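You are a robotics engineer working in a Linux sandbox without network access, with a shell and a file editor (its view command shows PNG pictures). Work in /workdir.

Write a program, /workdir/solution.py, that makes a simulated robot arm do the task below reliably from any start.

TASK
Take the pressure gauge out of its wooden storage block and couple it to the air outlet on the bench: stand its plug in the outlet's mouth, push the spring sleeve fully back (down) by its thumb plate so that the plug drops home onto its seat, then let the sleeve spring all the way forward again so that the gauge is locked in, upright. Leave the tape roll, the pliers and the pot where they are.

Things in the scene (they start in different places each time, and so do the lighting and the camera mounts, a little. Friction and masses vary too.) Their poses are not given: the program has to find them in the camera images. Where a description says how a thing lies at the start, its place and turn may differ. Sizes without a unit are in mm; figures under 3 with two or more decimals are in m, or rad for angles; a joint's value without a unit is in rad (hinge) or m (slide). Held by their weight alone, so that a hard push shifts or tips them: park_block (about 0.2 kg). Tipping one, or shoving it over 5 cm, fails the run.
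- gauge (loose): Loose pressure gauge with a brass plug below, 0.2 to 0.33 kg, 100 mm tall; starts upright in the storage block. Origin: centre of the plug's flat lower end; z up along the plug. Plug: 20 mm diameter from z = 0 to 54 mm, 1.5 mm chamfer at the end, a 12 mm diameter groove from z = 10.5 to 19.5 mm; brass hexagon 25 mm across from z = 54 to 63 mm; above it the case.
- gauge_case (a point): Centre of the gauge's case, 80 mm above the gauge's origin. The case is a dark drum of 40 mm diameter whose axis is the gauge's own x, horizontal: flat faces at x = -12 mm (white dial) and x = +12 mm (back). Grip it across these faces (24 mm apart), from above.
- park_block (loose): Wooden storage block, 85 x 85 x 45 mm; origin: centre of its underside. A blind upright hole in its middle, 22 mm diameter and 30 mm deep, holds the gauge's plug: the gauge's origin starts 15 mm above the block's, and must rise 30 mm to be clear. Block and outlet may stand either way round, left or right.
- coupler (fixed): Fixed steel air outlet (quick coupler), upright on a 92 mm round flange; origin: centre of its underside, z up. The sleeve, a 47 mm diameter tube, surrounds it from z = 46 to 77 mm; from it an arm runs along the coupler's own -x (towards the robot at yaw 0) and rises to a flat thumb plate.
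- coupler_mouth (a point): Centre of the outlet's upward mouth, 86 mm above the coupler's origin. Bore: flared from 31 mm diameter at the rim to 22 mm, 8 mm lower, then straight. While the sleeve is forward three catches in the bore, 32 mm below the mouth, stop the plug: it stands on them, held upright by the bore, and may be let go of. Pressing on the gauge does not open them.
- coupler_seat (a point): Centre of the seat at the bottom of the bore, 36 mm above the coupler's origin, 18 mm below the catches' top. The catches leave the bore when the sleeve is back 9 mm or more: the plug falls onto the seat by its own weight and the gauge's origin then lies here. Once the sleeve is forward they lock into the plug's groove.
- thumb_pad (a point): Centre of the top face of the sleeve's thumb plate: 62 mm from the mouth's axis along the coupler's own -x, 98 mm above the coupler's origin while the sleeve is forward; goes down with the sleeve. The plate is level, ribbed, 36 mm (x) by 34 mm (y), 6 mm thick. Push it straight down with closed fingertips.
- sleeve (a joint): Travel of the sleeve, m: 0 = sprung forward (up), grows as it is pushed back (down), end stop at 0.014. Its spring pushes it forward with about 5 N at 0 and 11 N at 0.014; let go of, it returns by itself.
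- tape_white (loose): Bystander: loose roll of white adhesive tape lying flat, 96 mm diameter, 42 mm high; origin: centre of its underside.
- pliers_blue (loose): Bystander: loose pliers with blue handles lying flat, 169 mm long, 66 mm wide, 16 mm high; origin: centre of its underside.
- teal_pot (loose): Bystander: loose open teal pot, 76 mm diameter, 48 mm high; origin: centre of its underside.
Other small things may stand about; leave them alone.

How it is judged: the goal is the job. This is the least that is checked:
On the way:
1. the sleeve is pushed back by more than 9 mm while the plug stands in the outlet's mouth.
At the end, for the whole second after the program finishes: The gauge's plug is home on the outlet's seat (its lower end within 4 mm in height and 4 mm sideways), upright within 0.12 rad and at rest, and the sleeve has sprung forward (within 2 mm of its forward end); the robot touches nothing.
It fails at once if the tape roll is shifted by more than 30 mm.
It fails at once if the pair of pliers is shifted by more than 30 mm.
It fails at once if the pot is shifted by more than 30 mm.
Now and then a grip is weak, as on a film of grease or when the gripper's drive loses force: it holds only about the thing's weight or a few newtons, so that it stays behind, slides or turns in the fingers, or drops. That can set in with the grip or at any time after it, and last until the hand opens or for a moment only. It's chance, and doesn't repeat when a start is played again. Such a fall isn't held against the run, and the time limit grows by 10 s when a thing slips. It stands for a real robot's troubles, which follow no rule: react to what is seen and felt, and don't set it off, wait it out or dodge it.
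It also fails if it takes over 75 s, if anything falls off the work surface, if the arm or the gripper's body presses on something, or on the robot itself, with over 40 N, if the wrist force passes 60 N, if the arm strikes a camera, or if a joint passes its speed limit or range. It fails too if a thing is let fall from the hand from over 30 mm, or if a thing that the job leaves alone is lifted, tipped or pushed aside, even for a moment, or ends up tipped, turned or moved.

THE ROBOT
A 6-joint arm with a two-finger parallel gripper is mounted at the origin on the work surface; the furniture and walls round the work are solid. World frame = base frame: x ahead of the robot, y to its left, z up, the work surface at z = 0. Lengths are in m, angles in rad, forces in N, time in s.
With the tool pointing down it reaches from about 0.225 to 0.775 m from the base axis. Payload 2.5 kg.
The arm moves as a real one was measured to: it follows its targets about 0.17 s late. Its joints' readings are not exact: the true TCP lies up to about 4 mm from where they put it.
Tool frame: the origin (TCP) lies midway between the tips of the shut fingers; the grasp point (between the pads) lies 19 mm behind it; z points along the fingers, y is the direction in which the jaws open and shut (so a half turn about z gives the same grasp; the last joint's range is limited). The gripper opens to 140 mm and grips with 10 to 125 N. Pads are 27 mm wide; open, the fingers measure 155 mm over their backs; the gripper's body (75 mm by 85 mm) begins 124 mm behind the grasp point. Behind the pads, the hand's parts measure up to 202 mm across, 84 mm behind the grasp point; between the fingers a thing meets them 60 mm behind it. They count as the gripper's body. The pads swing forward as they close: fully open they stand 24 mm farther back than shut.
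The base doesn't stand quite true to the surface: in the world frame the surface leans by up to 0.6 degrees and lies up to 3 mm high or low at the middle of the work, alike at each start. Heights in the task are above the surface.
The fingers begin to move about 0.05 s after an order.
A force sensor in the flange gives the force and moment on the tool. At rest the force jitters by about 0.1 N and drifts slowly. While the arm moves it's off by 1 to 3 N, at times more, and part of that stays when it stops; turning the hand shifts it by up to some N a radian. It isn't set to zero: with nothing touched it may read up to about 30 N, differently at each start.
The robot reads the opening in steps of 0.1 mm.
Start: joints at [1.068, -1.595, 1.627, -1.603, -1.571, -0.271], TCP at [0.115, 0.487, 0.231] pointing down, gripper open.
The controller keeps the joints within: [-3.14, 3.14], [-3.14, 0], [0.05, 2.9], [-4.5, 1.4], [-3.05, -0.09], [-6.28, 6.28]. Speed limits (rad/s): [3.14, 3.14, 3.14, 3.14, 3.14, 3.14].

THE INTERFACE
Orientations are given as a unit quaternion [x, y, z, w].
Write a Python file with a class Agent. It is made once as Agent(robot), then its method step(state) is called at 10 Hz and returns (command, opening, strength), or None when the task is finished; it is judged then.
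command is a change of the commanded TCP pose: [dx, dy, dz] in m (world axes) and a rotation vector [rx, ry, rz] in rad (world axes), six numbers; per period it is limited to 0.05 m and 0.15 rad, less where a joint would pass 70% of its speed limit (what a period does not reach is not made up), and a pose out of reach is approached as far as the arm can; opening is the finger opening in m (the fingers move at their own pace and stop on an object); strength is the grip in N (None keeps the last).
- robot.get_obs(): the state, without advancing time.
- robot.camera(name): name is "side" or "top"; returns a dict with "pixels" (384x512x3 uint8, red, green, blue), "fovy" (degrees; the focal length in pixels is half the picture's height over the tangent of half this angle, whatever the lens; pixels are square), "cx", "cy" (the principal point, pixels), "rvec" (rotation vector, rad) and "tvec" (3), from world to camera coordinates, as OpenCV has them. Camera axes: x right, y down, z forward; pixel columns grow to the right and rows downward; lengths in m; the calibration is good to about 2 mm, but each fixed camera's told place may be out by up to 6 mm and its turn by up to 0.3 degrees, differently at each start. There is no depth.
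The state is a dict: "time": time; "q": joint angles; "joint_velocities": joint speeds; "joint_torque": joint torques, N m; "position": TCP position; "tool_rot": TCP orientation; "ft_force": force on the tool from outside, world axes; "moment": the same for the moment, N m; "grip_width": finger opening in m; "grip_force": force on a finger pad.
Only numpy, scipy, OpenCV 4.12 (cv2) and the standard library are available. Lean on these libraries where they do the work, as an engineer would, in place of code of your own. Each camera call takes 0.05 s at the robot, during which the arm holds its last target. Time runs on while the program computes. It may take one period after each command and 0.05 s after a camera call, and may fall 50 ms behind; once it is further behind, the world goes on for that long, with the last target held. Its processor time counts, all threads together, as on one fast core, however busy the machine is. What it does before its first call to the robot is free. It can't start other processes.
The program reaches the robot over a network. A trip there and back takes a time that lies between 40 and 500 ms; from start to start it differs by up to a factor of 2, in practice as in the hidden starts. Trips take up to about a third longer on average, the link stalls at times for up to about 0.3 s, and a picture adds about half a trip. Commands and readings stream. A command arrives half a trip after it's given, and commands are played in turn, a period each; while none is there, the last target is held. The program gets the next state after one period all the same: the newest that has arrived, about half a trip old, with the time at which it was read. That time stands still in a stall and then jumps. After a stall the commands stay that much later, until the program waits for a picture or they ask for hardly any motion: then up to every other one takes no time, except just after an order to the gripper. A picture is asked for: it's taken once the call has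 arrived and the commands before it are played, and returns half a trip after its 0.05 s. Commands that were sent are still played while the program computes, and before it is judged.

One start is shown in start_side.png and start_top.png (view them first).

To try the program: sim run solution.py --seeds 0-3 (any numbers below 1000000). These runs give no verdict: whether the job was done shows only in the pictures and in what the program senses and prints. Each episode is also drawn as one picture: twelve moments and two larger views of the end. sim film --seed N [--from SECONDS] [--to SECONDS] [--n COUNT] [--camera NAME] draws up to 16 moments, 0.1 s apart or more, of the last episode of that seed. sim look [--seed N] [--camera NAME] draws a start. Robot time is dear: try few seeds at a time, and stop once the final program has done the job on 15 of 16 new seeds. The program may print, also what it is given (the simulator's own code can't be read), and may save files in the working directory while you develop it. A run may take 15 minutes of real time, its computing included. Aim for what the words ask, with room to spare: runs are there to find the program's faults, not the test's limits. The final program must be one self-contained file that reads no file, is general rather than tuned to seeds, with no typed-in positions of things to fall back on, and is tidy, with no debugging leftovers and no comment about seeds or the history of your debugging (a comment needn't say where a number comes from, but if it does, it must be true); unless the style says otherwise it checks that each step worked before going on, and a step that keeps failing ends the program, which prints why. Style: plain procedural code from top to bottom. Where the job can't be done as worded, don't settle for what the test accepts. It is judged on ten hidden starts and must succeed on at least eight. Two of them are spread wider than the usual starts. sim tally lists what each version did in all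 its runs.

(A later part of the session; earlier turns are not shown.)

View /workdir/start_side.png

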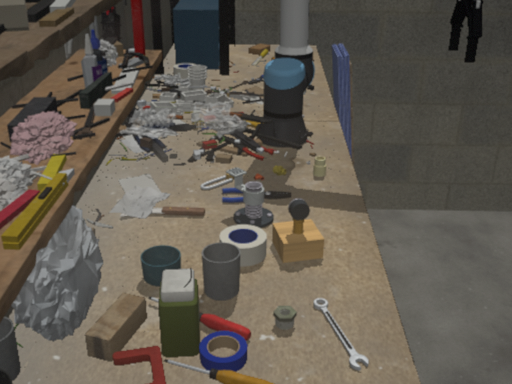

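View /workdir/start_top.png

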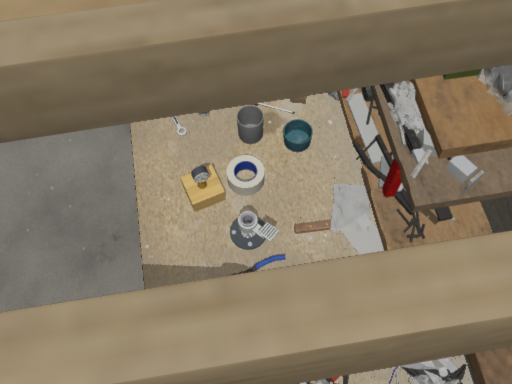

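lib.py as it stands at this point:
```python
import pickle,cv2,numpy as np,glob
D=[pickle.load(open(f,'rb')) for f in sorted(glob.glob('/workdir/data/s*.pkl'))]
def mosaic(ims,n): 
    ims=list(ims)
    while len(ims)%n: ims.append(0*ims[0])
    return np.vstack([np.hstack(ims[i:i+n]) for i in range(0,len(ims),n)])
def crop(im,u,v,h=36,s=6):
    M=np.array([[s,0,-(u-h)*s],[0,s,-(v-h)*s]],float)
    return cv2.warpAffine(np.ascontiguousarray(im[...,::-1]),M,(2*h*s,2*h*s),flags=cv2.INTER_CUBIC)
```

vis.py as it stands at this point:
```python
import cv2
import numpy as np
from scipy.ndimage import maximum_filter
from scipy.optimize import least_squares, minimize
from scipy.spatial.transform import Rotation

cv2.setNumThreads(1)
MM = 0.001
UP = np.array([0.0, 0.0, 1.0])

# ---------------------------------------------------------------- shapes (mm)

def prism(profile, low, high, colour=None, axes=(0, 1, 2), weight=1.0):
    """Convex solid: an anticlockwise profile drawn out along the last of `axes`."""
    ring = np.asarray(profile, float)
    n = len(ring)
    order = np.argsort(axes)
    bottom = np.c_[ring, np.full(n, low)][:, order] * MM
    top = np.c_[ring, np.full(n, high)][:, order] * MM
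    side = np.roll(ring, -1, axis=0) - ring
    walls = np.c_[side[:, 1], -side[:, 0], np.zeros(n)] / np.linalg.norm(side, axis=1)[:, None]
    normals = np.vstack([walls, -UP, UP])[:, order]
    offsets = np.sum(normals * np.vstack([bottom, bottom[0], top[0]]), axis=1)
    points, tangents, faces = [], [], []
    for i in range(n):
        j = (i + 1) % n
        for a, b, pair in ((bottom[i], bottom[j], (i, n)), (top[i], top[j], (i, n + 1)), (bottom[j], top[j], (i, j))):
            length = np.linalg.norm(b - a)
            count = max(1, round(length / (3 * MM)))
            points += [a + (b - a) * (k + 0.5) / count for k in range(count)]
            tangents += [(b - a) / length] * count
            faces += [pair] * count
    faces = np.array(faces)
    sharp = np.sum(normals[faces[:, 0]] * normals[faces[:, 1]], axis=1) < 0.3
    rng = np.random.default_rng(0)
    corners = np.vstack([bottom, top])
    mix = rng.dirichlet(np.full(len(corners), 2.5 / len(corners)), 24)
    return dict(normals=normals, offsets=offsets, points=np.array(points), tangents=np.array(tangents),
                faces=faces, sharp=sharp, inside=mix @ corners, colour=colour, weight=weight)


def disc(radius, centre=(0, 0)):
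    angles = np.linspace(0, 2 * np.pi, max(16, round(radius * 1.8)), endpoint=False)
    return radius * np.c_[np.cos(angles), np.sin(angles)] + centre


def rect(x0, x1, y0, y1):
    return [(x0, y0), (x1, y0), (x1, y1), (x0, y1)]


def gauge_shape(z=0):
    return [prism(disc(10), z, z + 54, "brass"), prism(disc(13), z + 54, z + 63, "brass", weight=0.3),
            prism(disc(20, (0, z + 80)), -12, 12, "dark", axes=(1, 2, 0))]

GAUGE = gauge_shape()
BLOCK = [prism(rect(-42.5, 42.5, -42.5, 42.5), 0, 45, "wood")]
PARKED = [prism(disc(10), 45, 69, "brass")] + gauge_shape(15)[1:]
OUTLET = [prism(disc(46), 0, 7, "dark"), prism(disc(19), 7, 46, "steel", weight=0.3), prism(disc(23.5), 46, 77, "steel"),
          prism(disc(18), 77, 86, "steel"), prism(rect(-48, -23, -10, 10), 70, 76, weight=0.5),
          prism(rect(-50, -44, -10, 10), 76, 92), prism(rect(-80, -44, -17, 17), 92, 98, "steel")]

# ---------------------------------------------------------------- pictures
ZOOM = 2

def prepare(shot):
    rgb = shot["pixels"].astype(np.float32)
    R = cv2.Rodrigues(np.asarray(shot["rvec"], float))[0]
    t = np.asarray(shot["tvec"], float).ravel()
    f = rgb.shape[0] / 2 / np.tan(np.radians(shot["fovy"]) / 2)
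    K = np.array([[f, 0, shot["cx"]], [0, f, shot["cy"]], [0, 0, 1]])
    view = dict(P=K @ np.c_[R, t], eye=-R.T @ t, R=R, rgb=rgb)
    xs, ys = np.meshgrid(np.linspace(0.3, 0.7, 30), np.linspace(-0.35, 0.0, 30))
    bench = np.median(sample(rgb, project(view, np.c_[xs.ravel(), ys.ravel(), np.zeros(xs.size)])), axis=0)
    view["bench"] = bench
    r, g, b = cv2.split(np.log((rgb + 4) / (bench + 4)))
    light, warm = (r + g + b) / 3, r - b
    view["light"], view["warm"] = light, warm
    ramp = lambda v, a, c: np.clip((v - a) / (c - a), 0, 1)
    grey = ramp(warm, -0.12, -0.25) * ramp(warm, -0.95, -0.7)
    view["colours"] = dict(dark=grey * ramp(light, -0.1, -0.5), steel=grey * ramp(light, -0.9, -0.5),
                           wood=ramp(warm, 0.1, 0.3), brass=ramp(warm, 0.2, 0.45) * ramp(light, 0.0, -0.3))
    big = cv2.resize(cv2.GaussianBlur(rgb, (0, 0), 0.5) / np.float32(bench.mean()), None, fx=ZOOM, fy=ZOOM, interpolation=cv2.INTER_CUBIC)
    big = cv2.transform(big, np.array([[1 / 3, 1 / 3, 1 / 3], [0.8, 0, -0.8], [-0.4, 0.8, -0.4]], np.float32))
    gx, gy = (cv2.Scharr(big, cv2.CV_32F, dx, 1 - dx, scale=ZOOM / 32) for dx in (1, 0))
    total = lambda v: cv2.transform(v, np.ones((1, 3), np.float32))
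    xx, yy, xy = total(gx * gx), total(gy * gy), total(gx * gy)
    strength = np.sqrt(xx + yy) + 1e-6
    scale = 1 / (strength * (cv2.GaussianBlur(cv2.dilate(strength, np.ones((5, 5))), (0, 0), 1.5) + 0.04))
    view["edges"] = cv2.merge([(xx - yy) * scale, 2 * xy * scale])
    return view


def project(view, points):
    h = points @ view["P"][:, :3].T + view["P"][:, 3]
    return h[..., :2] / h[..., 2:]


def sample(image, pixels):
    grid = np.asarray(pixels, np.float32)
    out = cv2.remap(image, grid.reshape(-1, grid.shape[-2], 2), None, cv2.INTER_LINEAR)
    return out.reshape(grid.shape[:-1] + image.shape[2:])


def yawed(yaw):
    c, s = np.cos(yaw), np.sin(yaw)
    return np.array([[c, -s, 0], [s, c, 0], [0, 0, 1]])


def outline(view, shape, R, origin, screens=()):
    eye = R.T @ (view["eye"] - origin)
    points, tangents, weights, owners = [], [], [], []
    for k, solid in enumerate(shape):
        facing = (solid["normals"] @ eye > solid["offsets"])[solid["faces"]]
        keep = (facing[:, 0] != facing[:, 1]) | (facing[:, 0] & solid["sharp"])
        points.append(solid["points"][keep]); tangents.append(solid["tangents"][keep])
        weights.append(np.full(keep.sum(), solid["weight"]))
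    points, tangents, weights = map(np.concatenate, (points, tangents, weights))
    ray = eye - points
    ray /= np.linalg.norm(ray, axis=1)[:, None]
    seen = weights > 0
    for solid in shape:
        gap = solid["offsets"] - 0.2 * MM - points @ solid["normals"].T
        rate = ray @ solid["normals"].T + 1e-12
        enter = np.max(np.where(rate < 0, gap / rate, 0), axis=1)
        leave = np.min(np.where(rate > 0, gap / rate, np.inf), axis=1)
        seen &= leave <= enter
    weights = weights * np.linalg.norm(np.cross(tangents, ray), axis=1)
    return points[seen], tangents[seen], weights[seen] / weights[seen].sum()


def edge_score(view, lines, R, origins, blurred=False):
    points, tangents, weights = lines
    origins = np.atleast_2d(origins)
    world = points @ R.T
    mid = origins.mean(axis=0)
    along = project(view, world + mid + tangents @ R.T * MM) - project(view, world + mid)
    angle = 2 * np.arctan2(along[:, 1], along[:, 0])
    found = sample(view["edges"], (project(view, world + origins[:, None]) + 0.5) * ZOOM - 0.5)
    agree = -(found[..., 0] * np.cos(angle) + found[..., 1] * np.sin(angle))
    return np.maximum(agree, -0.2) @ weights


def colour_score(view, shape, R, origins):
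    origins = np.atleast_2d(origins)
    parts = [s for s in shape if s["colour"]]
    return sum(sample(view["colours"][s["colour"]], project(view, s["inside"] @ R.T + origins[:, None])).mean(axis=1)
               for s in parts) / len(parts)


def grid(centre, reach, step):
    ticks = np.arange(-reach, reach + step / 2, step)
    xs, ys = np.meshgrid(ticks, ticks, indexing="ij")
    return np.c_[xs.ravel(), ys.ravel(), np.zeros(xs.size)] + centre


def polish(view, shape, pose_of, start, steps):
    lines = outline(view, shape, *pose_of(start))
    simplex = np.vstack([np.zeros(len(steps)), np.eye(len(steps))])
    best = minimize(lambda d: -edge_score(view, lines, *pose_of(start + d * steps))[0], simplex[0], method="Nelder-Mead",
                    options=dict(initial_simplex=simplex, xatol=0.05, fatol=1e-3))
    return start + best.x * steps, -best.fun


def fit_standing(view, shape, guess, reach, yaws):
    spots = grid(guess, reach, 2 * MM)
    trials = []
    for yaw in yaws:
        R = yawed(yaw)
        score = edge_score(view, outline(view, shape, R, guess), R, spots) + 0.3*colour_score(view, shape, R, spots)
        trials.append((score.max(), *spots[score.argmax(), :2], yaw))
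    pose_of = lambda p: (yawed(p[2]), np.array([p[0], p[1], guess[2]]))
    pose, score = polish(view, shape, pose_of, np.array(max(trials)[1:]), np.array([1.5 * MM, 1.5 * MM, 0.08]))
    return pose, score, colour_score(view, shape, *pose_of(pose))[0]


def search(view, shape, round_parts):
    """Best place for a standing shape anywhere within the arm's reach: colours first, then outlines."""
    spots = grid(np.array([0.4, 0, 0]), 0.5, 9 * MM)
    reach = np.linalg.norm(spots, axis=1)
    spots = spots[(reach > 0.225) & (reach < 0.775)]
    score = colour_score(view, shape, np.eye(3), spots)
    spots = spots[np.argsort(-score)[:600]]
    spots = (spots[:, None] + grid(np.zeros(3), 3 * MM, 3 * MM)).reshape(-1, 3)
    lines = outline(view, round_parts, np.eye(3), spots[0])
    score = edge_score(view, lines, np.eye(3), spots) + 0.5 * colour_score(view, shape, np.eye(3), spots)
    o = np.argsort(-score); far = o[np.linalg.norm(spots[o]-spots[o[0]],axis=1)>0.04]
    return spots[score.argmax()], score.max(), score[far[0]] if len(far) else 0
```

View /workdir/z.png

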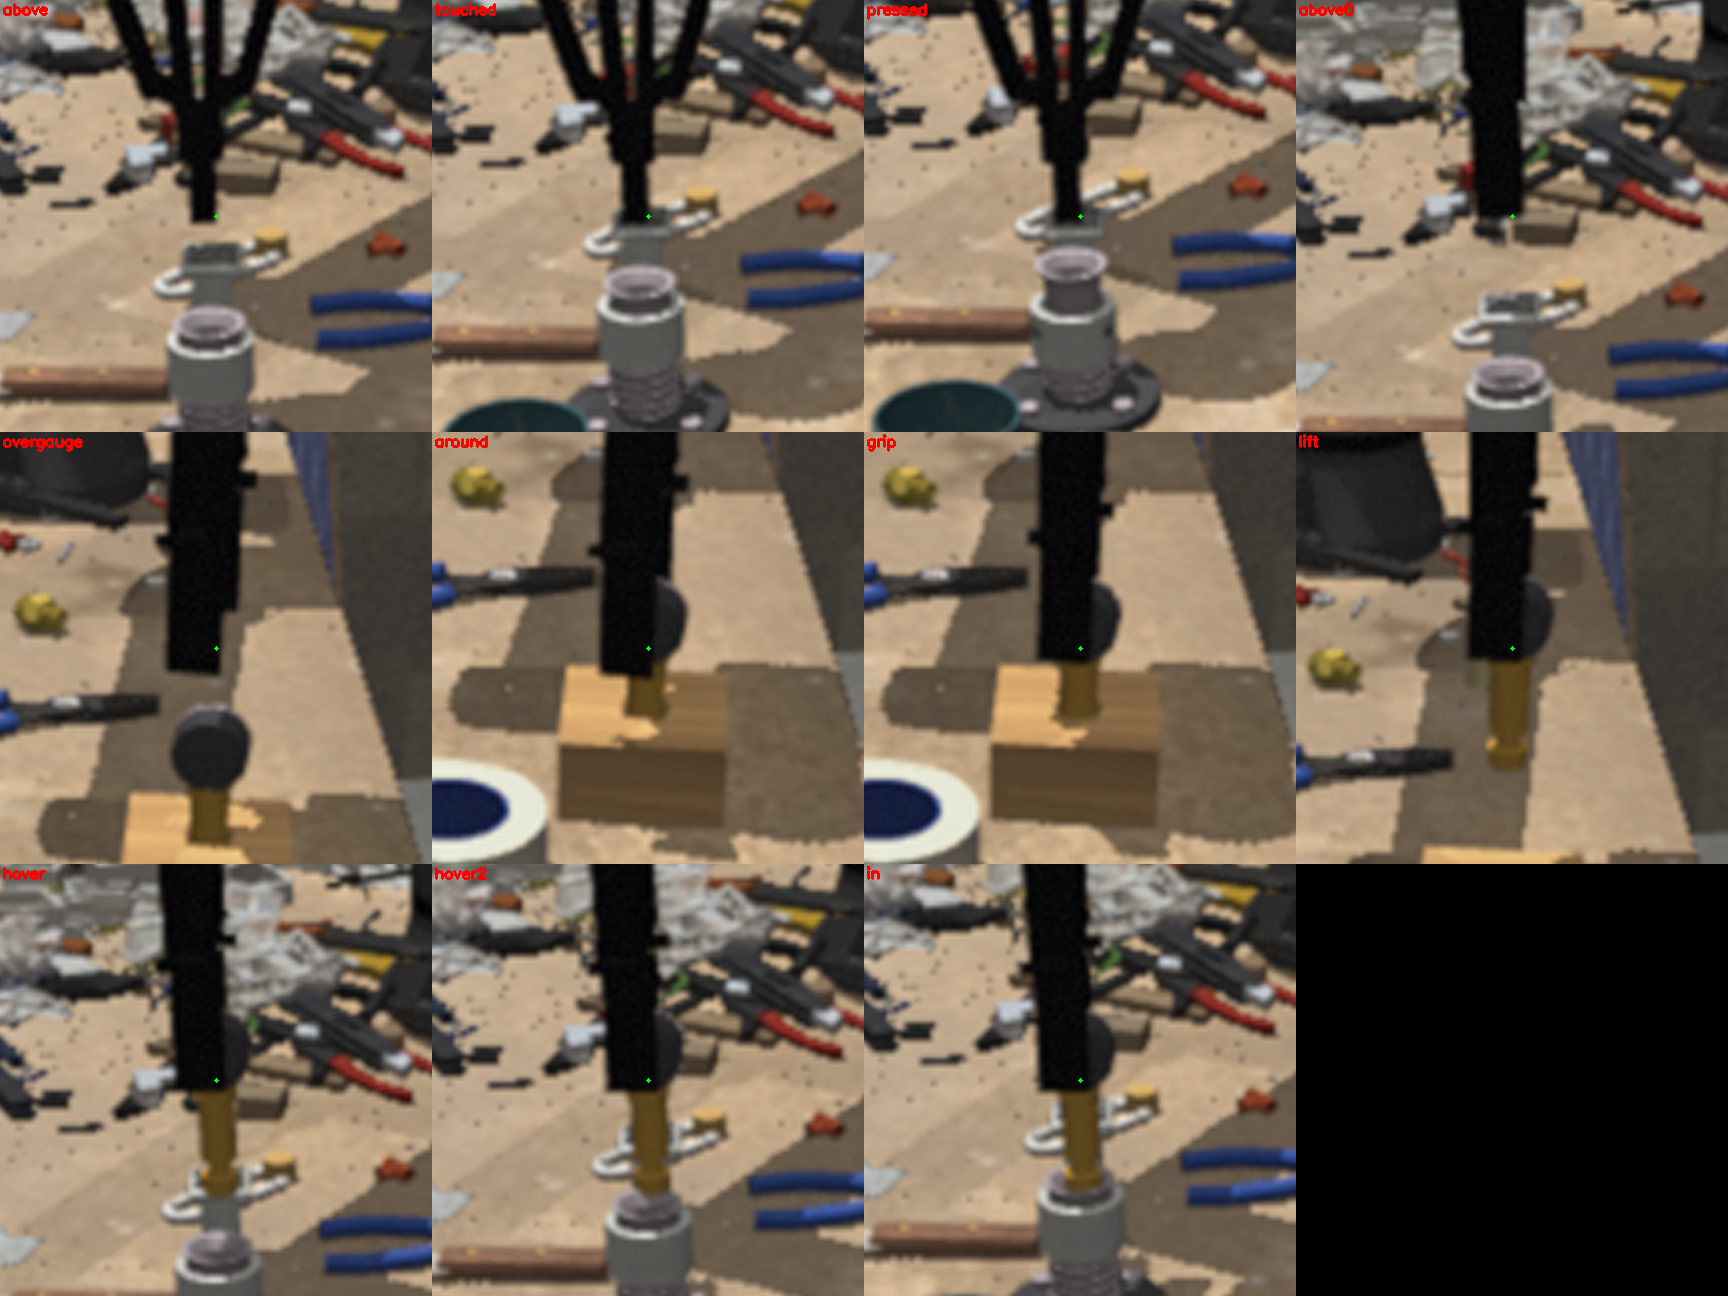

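```bash
cd /workdir; cat > dims.py <<'E'
from lib import *; from vis import *
import sys
res=pickle.load(open('res.pkl','rb'))
def outlet(p):
    return [prism(disc(46), 0, p['ft'], "dark"), prism(disc(p['sr']), p['ft'], 46, "steel", weight=0.3), prism(disc(23.5), 46, 77, "steel"),
          prism(disc(p['nr']), 77, 83, weight=.5), prism(disc(p['br']), 83, 86, "steel"), prism(rect(p['x0'], -23, -p['aw'], p['aw']), p['a0'], p['a1'], weight=0.5),
          prism(rect(p['x0'], p['x1'], -p['aw'], p['aw']), p['a1'], 92), prism(rect(-80, -44, -17, 17), 92, 98, "steel")]
def gauge(p):
    return [prism(disc(10), 45, 69, "brass"), prism(disc(p['hr']), 69, 78, "brass", weight=0.3), prism(disc(p['r'], (0, 95)), p['x0'], p['x1'], "dark", axes=(1, 2, 0))]
k=sys.argv[1]; mk,P={'o':(outlet,dict(ft=7,sr=19,nr=15,br=18,x0=-50,x1=-44,aw=10,a0=70,a1=76)),'g':(gauge,dict(hr=13,r=20,x0=-12,x1=12))}[k]
idx=[i for i in range(40) if i not in (7,8,9,11,14,15,16,25,30,31,36)][:18]
V=[(prepare(D[i][n]),res[i][k][j].copy()) for i in idx for j,n in enumerate(('side','top'))]
pose_of=lambda p:(yawed(p[2]),np.array([p[0],p[1],0]))
def ev(P,keep=False):
    sh=mk(P); t=[]
    for v,p in V:
        q,s=polish(v,sh,pose_of,p,np.array([1e-3,1e-3,.05])); t.append(s)
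        if keep: p[:]=q
    return np.mean(t[::2]),np.mean(t[1::2])
for key in P:
    r={d:ev({**P,key:P[key]+d}) for d in (-3,-2,-1,0,1,2,3)}
    print(key,P[key],' '.join(f'{d}:{a:.3f}/{b:.3f}' for d,(a,b) in r.items()),flush=True)
    P[key]+=max(r,key=lambda d:sum(r[d])); ev(P,True)
print(P)
E
export OMP_NUM_THREADS=1 OPENBLAS_NUM_THREADS=1; python3 dims.py o > o.txt & python3 dims.py g; wait; cat o.txt
python3 - <<'E'
from lib import *; from vis import *
L,S=pickle.load(open('ex.pkl','rb'))
ims=[]
for s in (S[1],S[4],S[5],S[8]):
    v=prepare(s['side']); u=project(v,s['st']['position']+[0,0,.03]); im=crop(s['side']['pixels'],*u,30,14); im=(255*(im/255.)**.6).astype(np.uint8)
    print(s['side']['pixels'][int(u[1]),int(u[0])-6:int(u[0])+3].tolist(), np.linalg.norm(v['eye']-s['st']['position'])/614*1e3)
    ims.append(im)
cv2.imwrite('z.png',mosaic(ims,2))
E
```

View /workdir/z.png

```text
hr 13 -3:0.454/0.558 -2:0.486/0.560 -1:0.483/0.557 0:0.483/0.557 1:0.475/0.554 2:0.468/0.553 3:0.458/0.544
r 20 -3:0.469/0.482 -2:0.531/0.551 -1:0.541/0.592 0:0.486/0.560 1:0.409/0.471 2:0.347/0.387 3:0.288/0.353
x0 -12 -3:0.512/0.472 -2:0.522/0.525 -1:0.531/0.565 0:0.540/0.592 1:0.550/0.596 2:0.559/0.574 3:0.568/0.549
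x1 12 -3:0.571/0.522 -2:0.568/0.551 -1:0.560/0.578 0:0.550/0.597 1:0.535/0.592 2:0.517/0.568 3:0.500/0.535
{'hr': 11, 'r': 19, 'x0': -11, 'x1': 12}
ft 7 -3:0.379/0.517 -2:0.382/0.516 -1:0.388/0.511 0:0.389/0.507 1:0.387/0.502 2:0.381/0.496 3:0.375/0.491
sr 19 -3:0.383/0.513 -2:0.383/0.513 -1:0.386/0.512 0:0.388/0.512 1:0.387/0.511 2:0.386/0.509 3:0.384/0.508
nr 15 -3:0.391/0.512 -2:0.389/0.512 -1:0.388/0.512 0:0.388/0.512 1:0.389/0.509 2:0.392/0.505 3:0.396/0.503
br 18 -3:0.379/0.548 -2:0.381/0.532 -1:0.386/0.517 0:0.391/0.512 1:0.393/0.510 2:0.388/0.506 3:0.380/0.510
x0 -50 -3:0.377/0.548 -2:0.378/0.548 -1:0.378/0.548 0:0.379/0.548 1:0.379/0.548 2:0.379/0.548 3:0.378/0.548
x1 -44 -3:0.370/0.548 -2:0.370/0.548 -1:0.371/0.548 0:0.379/0.548 1:0.376/0.548 2:0.374/0.547 3:0.372/0.536
aw 10 -3:0.361/0.541 -2:0.366/0.542 -1:0.374/0.545 0:0.379/0.548 1:0.379/0.549 2:0.375/0.550 3:0.367/0.548
a0 70 -3:0.380/0.550 -2:0.380/0.550 -1:0.379/0.550 0:0.379/0.549 1:0.379/0.549 2:0.379/0.549 3:0.379/0.548
a1 76 -3:0.386/0.550 -2:0.383/0.550 -1:0.381/0.550 0:0.380/0.550 1:0.378/0.551 2:0.377/0.548 3:0.377/0.547
{'ft': 6, 'sr': 19, 'nr': 12, 'br': 15, 'x0': -49, 'x1': -44, 'aw': 11, 'a0': 67, 'a1': 73}
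[[25, 22, 19], [10, 9, 10], [7, 8, 7], [8, 9, 8], [4, 3, 5], [14, 13, 13], [47, 40, 33], [100, 87, 71], [136, 119, 98]] 2.217693767387805
[[9, 8, 9], [6, 6, 8], [7, 5, 8], [5, 4, 5], [10, 9, 11], [9, 7, 9], [10, 10, 11], [8, 10, 9], [5, 4, 7]] 2.1984841144250145
[[9, 8, 8], [4, 5, 6], [7, 7, 7], [5, 6, 6], [8, 6, 11], [8, 8, 10], [4, 7, 6], [8, 6, 8], [7, 6, 5]] 2.0182850921216295
[[11, 7, 11], [7, 9, 8], [11, 7, 9], [10, 7, 11], [5, 5, 6], [7, 11, 8], [10, 10, 11], [11, 9, 10], [12, 11, 13]] 1.9988132639954002
```

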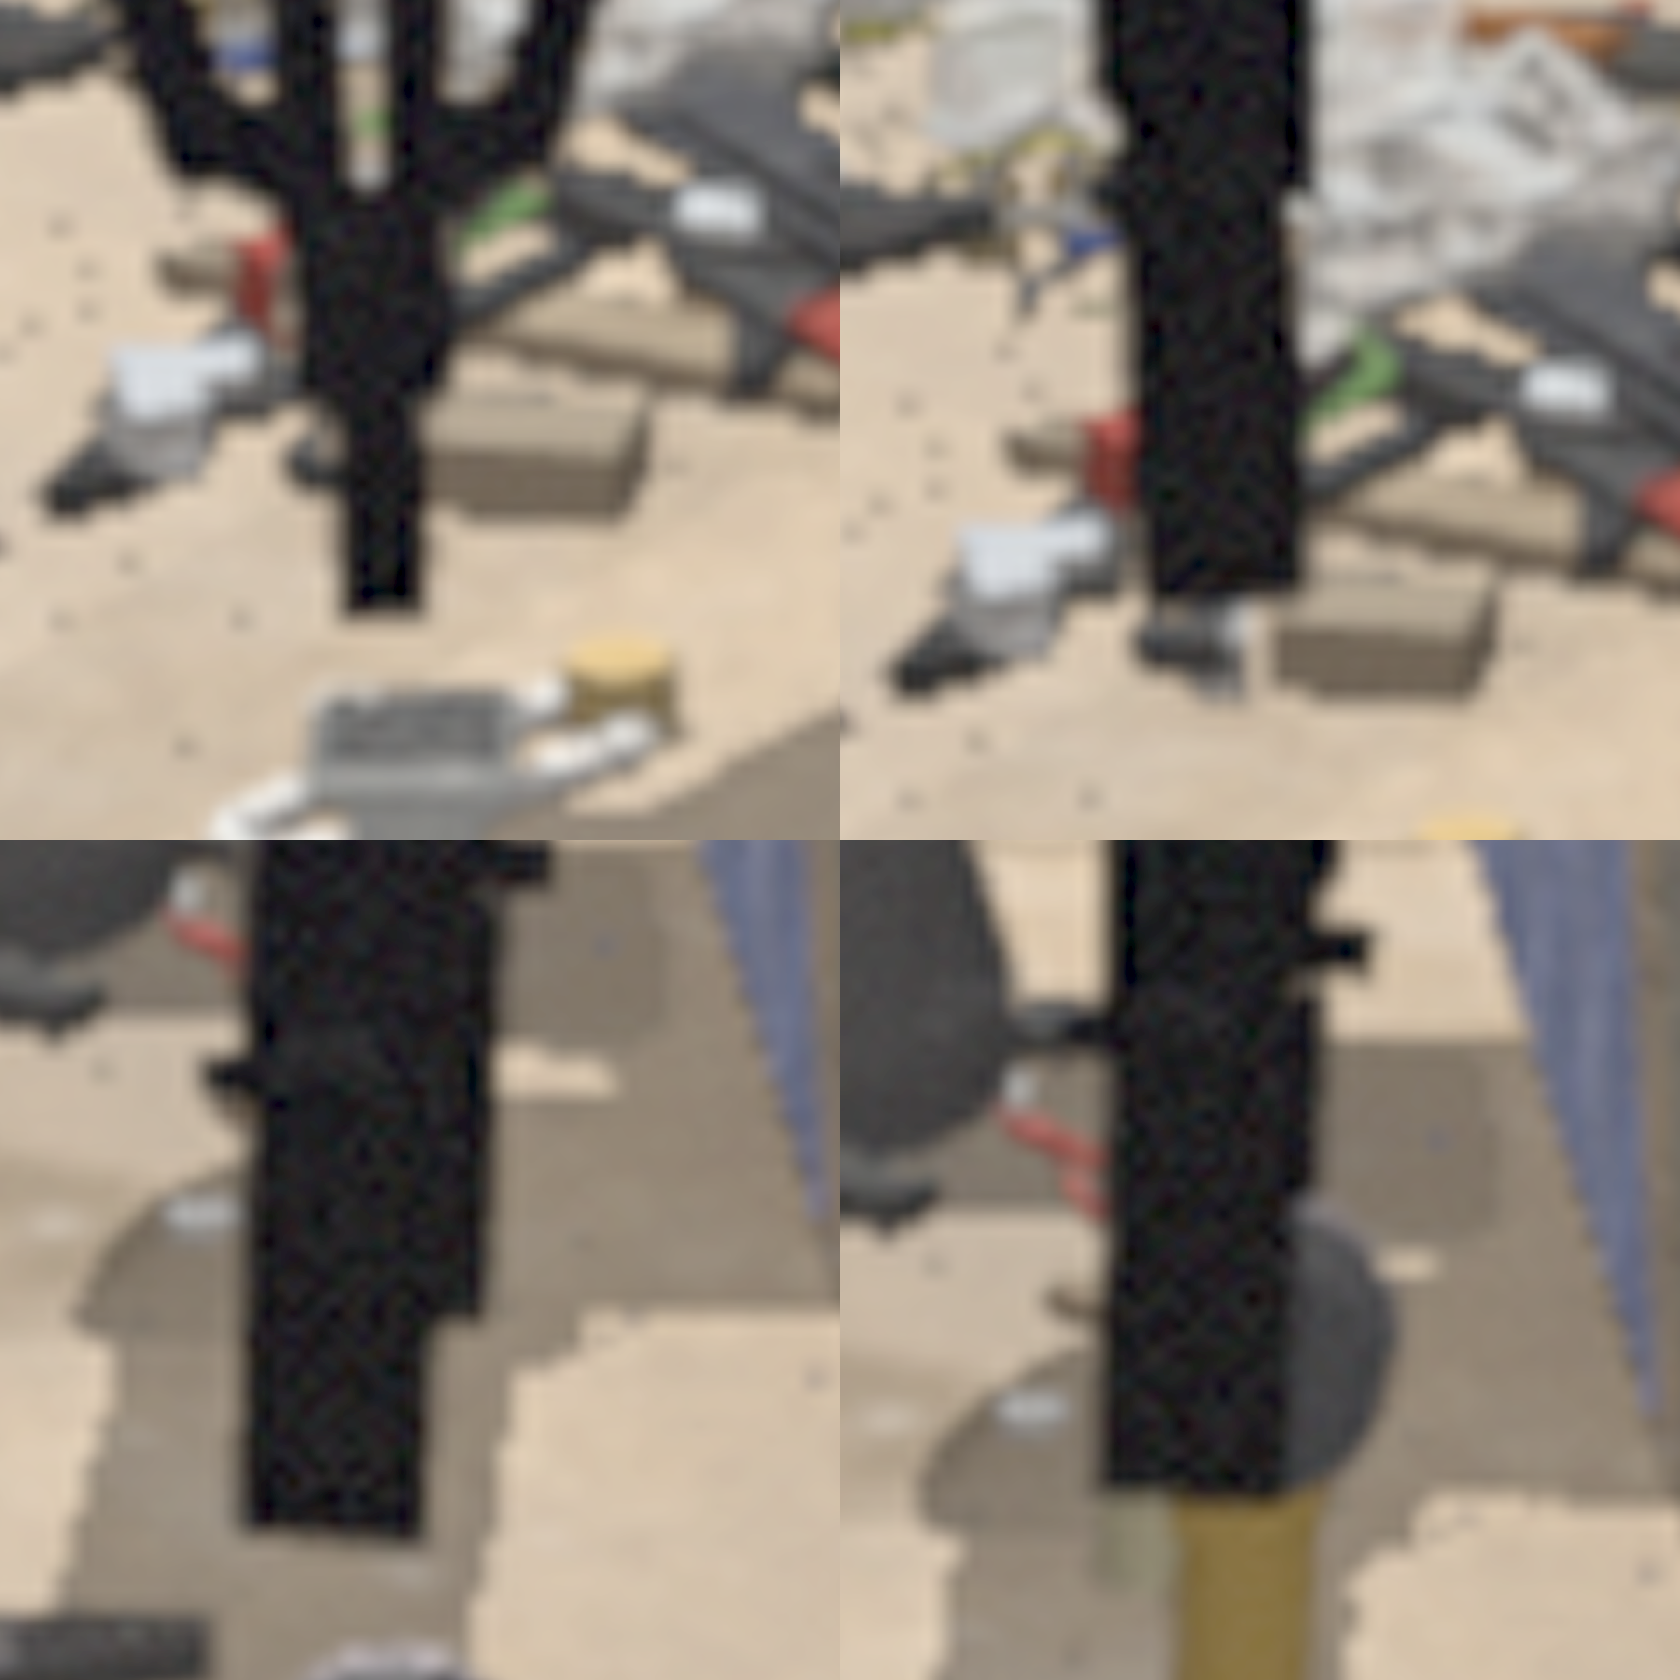

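```bash
cd /workdir; python3 - <<'E'
s=open('vis.py').read()
a=s.index("    big = cv2.resize"); b=s.index("    gx, gy")
s=s[:a]+'''    linear = ((rgb / bench) ** GAMMA).astype(np.float32) / GAMMA
    big = cv2.resize(cv2.GaussianBlur(linear, (0, 0), 0.5), None, fx=ZOOM, fy=ZOOM, interpolation=cv2.INTER_CUBIC)
    big = cv2.transform(big, np.array([[1 / 3, 1 / 3, 1 / 3], [0.8, 0, -0.8], [-0.4, 0.8, -0.4]], np.float32))
    floor = 0.03 * cv2.GaussianBlur(np.maximum(big[..., 0], 0) * GAMMA, (0, 0), 2) ** (1 - 1 / GAMMA) + 0.003
'''+s[b:]
s=s.replace("1.5) + 0.04))","1.5) + floor))").replace("ZOOM = 2","import os\nZOOM = 2\nGAMMA=float(os.environ.get('G',2.2))")
open('vis.py','w').write(s)
s=open('dims.py').read()
s=s.replace("""prism(disc(p['r'], (0, 95)), p['x0'], p['x1'], "dark", axes=(1, 2, 0))]""","""prism(disc(p['r'], (0, 95)), p['xb'], p['x1'], "dark", axes=(1, 2, 0)),prism(disc(p['rb'], (0, 95)), p['x0'], p['xb'], axes=(1, 2, 0),weight=.5)]""").replace("dict(hr=13,r=20,x0=-12,x1=12)","dict(r=20,xb=-9,x0=-12,x1=12,rb=20,hr=13)")
s=s.replace("dict(ft=7,sr=19,nr=15,br=18,x0=-50,x1=-44,aw=10,a0=70,a1=76)","dict(ft=6,a1=73,sr=19,nr=15,br=18,x0=-50,x1=-44,aw=11,a0=67)")
open('dims.py','w').write(s)
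E
export OMP_NUM_THREADS=1 OPENBLAS_NUM_THREADS=1; G=2.2 python3 dims.py o > o.txt & G=1.5 python3 dims.py g > g15.txt & G=2.2 python3 dims.py g; wait; cat g15.txt o.txt
```

```text
r 20 -3:0.413/0.464 -2:0.484/0.498 -1:0.528/0.547 0:0.516/0.550 1:0.447/0.507 2:0.378/0.438 3:0.327/0.391
xb -9 -3:nan/nan -2:0.509/0.527 -1:0.517/0.517 0:0.527/0.547 1:0.531/0.560 2:0.530/0.552 3:0.524/0.535
x0 -12 -3:0.491/0.469 -2:0.495/0.492 -1:0.499/0.521 0:nan/nan 1:0.505/0.524 2:0.508/0.521 3:0.511/0.543
x1 12 -3:0.531/0.485 -2:0.527/0.515 -1:0.521/0.539 0:0.511/0.543 1:0.498/0.528 2:0.485/0.502 3:0.469/0.467
rb 20 -3:0.502/0.552 -2:0.502/0.553 -1:0.526/0.541 0:0.521/0.539 1:0.502/0.524 2:0.474/0.504 3:0.448/0.488
hr 13 -3:0.501/0.542 -2:0.533/0.545 -1:0.531/0.544 0:0.526/0.541 1:0.518/0.538 2:0.507/0.531 3:0.499/0.524
{'r': 19, 'xb': -12, 'x0': -9, 'x1': 11, 'rb': 19, 'hr': 11}
r 20 -3:0.449/0.487 -2:0.522/0.525 -1:0.556/0.569 0:0.531/0.562 1:0.454/0.514 2:0.385/0.445 3:0.332/0.397
xb -9 -3:nan/nan -2:0.535/0.552 -1:0.544/0.539 0:0.555/0.570 1:0.562/0.585 2:0.561/0.578 3:0.557/0.562
x0 -12 -3:0.514/0.490 -2:0.518/0.514 -1:0.522/0.544 0:nan/nan 1:0.529/0.545 2:0.533/0.541 3:0.537/0.563
x1 12 -3:0.562/0.512 -2:0.556/0.540 -1:0.549/0.562 0:0.538/0.563 1:0.521/0.545 2:0.506/0.517 3:0.488/0.483
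rb 20 -3:0.535/0.576 -2:0.535/0.578 -1:0.557/0.564 0:0.548/0.562 1:0.525/0.547 2:0.496/0.526 3:0.469/0.510
hr 13 -3:0.532/0.567 -2:0.565/0.569 -1:0.563/0.568 0:0.558/0.564 1:0.548/0.561 2:0.537/0.554 3:0.529/0.546
{'r': 19, 'xb': -12, 'x0': -9, 'x1': 11, 'rb': 19, 'hr': 11}
ft 6 -3:0.383/0.517 -2:0.375/0.516 -1:0.380/0.514 0:0.388/0.510 1:0.394/0.506 2:0.396/0.502 3:0.394/0.498
a1 73 -3:0.381/0.520 -2:0.381/0.519 -1:0.381/0.518 0:0.382/0.517 1:0.382/0.517 2:0.379/0.517 3:0.377/0.518
sr 19 -3:0.375/0.522 -2:0.377/0.521 -1:0.380/0.521 0:0.380/0.520 1:0.380/0.519 2:0.379/0.518 3:0.377/0.517
nr 15 -3:0.380/0.521 -2:0.380/0.521 -1:0.380/0.521 0:0.380/0.520 1:0.382/0.518 2:0.384/0.514 3:0.386/0.511
br 18 -3:0.374/0.558 -2:0.374/0.540 -1:0.375/0.524 0:0.381/0.521 1:0.385/0.519 2:0.384/0.513 3:0.380/0.515
x0 -50 -3:0.373/0.558 -2:0.373/0.558 -1:0.374/0.558 0:0.374/0.558 1:0.374/0.558 2:0.375/0.558 3:0.374/0.559
x1 -44 -3:0.374/0.558 -2:0.373/0.558 -1:0.373/0.558 0:0.375/0.558 1:0.372/0.558 2:0.370/0.557 3:0.368/0.547
aw 11 -3:0.359/0.550 -2:0.366/0.553 -1:0.373/0.557 0:0.375/0.558 1:0.373/0.555 2:0.368/0.551 3:0.360/0.548
a0 67 -3:0.376/0.558 -2:0.375/0.558 -1:0.376/0.559 0:0.375/0.558 1:0.375/0.558 2:0.375/0.558 3:nan/nan
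{'ft': 3, 'a1': 70, 'sr': 19, 'nr': 12, 'br': 15, 'x0': -48, 'x1': -44, 'aw': 11, 'a0': 66}
/workdir/vis.py:31: RuntimeWarning: invalid value encountered in divide
  tangents += [(b - a) / length] * count
/workdir/vis.py:31: RuntimeWarning: invalid value encountered in divide
  tangents += [(b - a) / length] * count
/workdir/vis.py:31: RuntimeWarning: invalid value encountered in divide
  tangents += [(b - a) / length] * count
```

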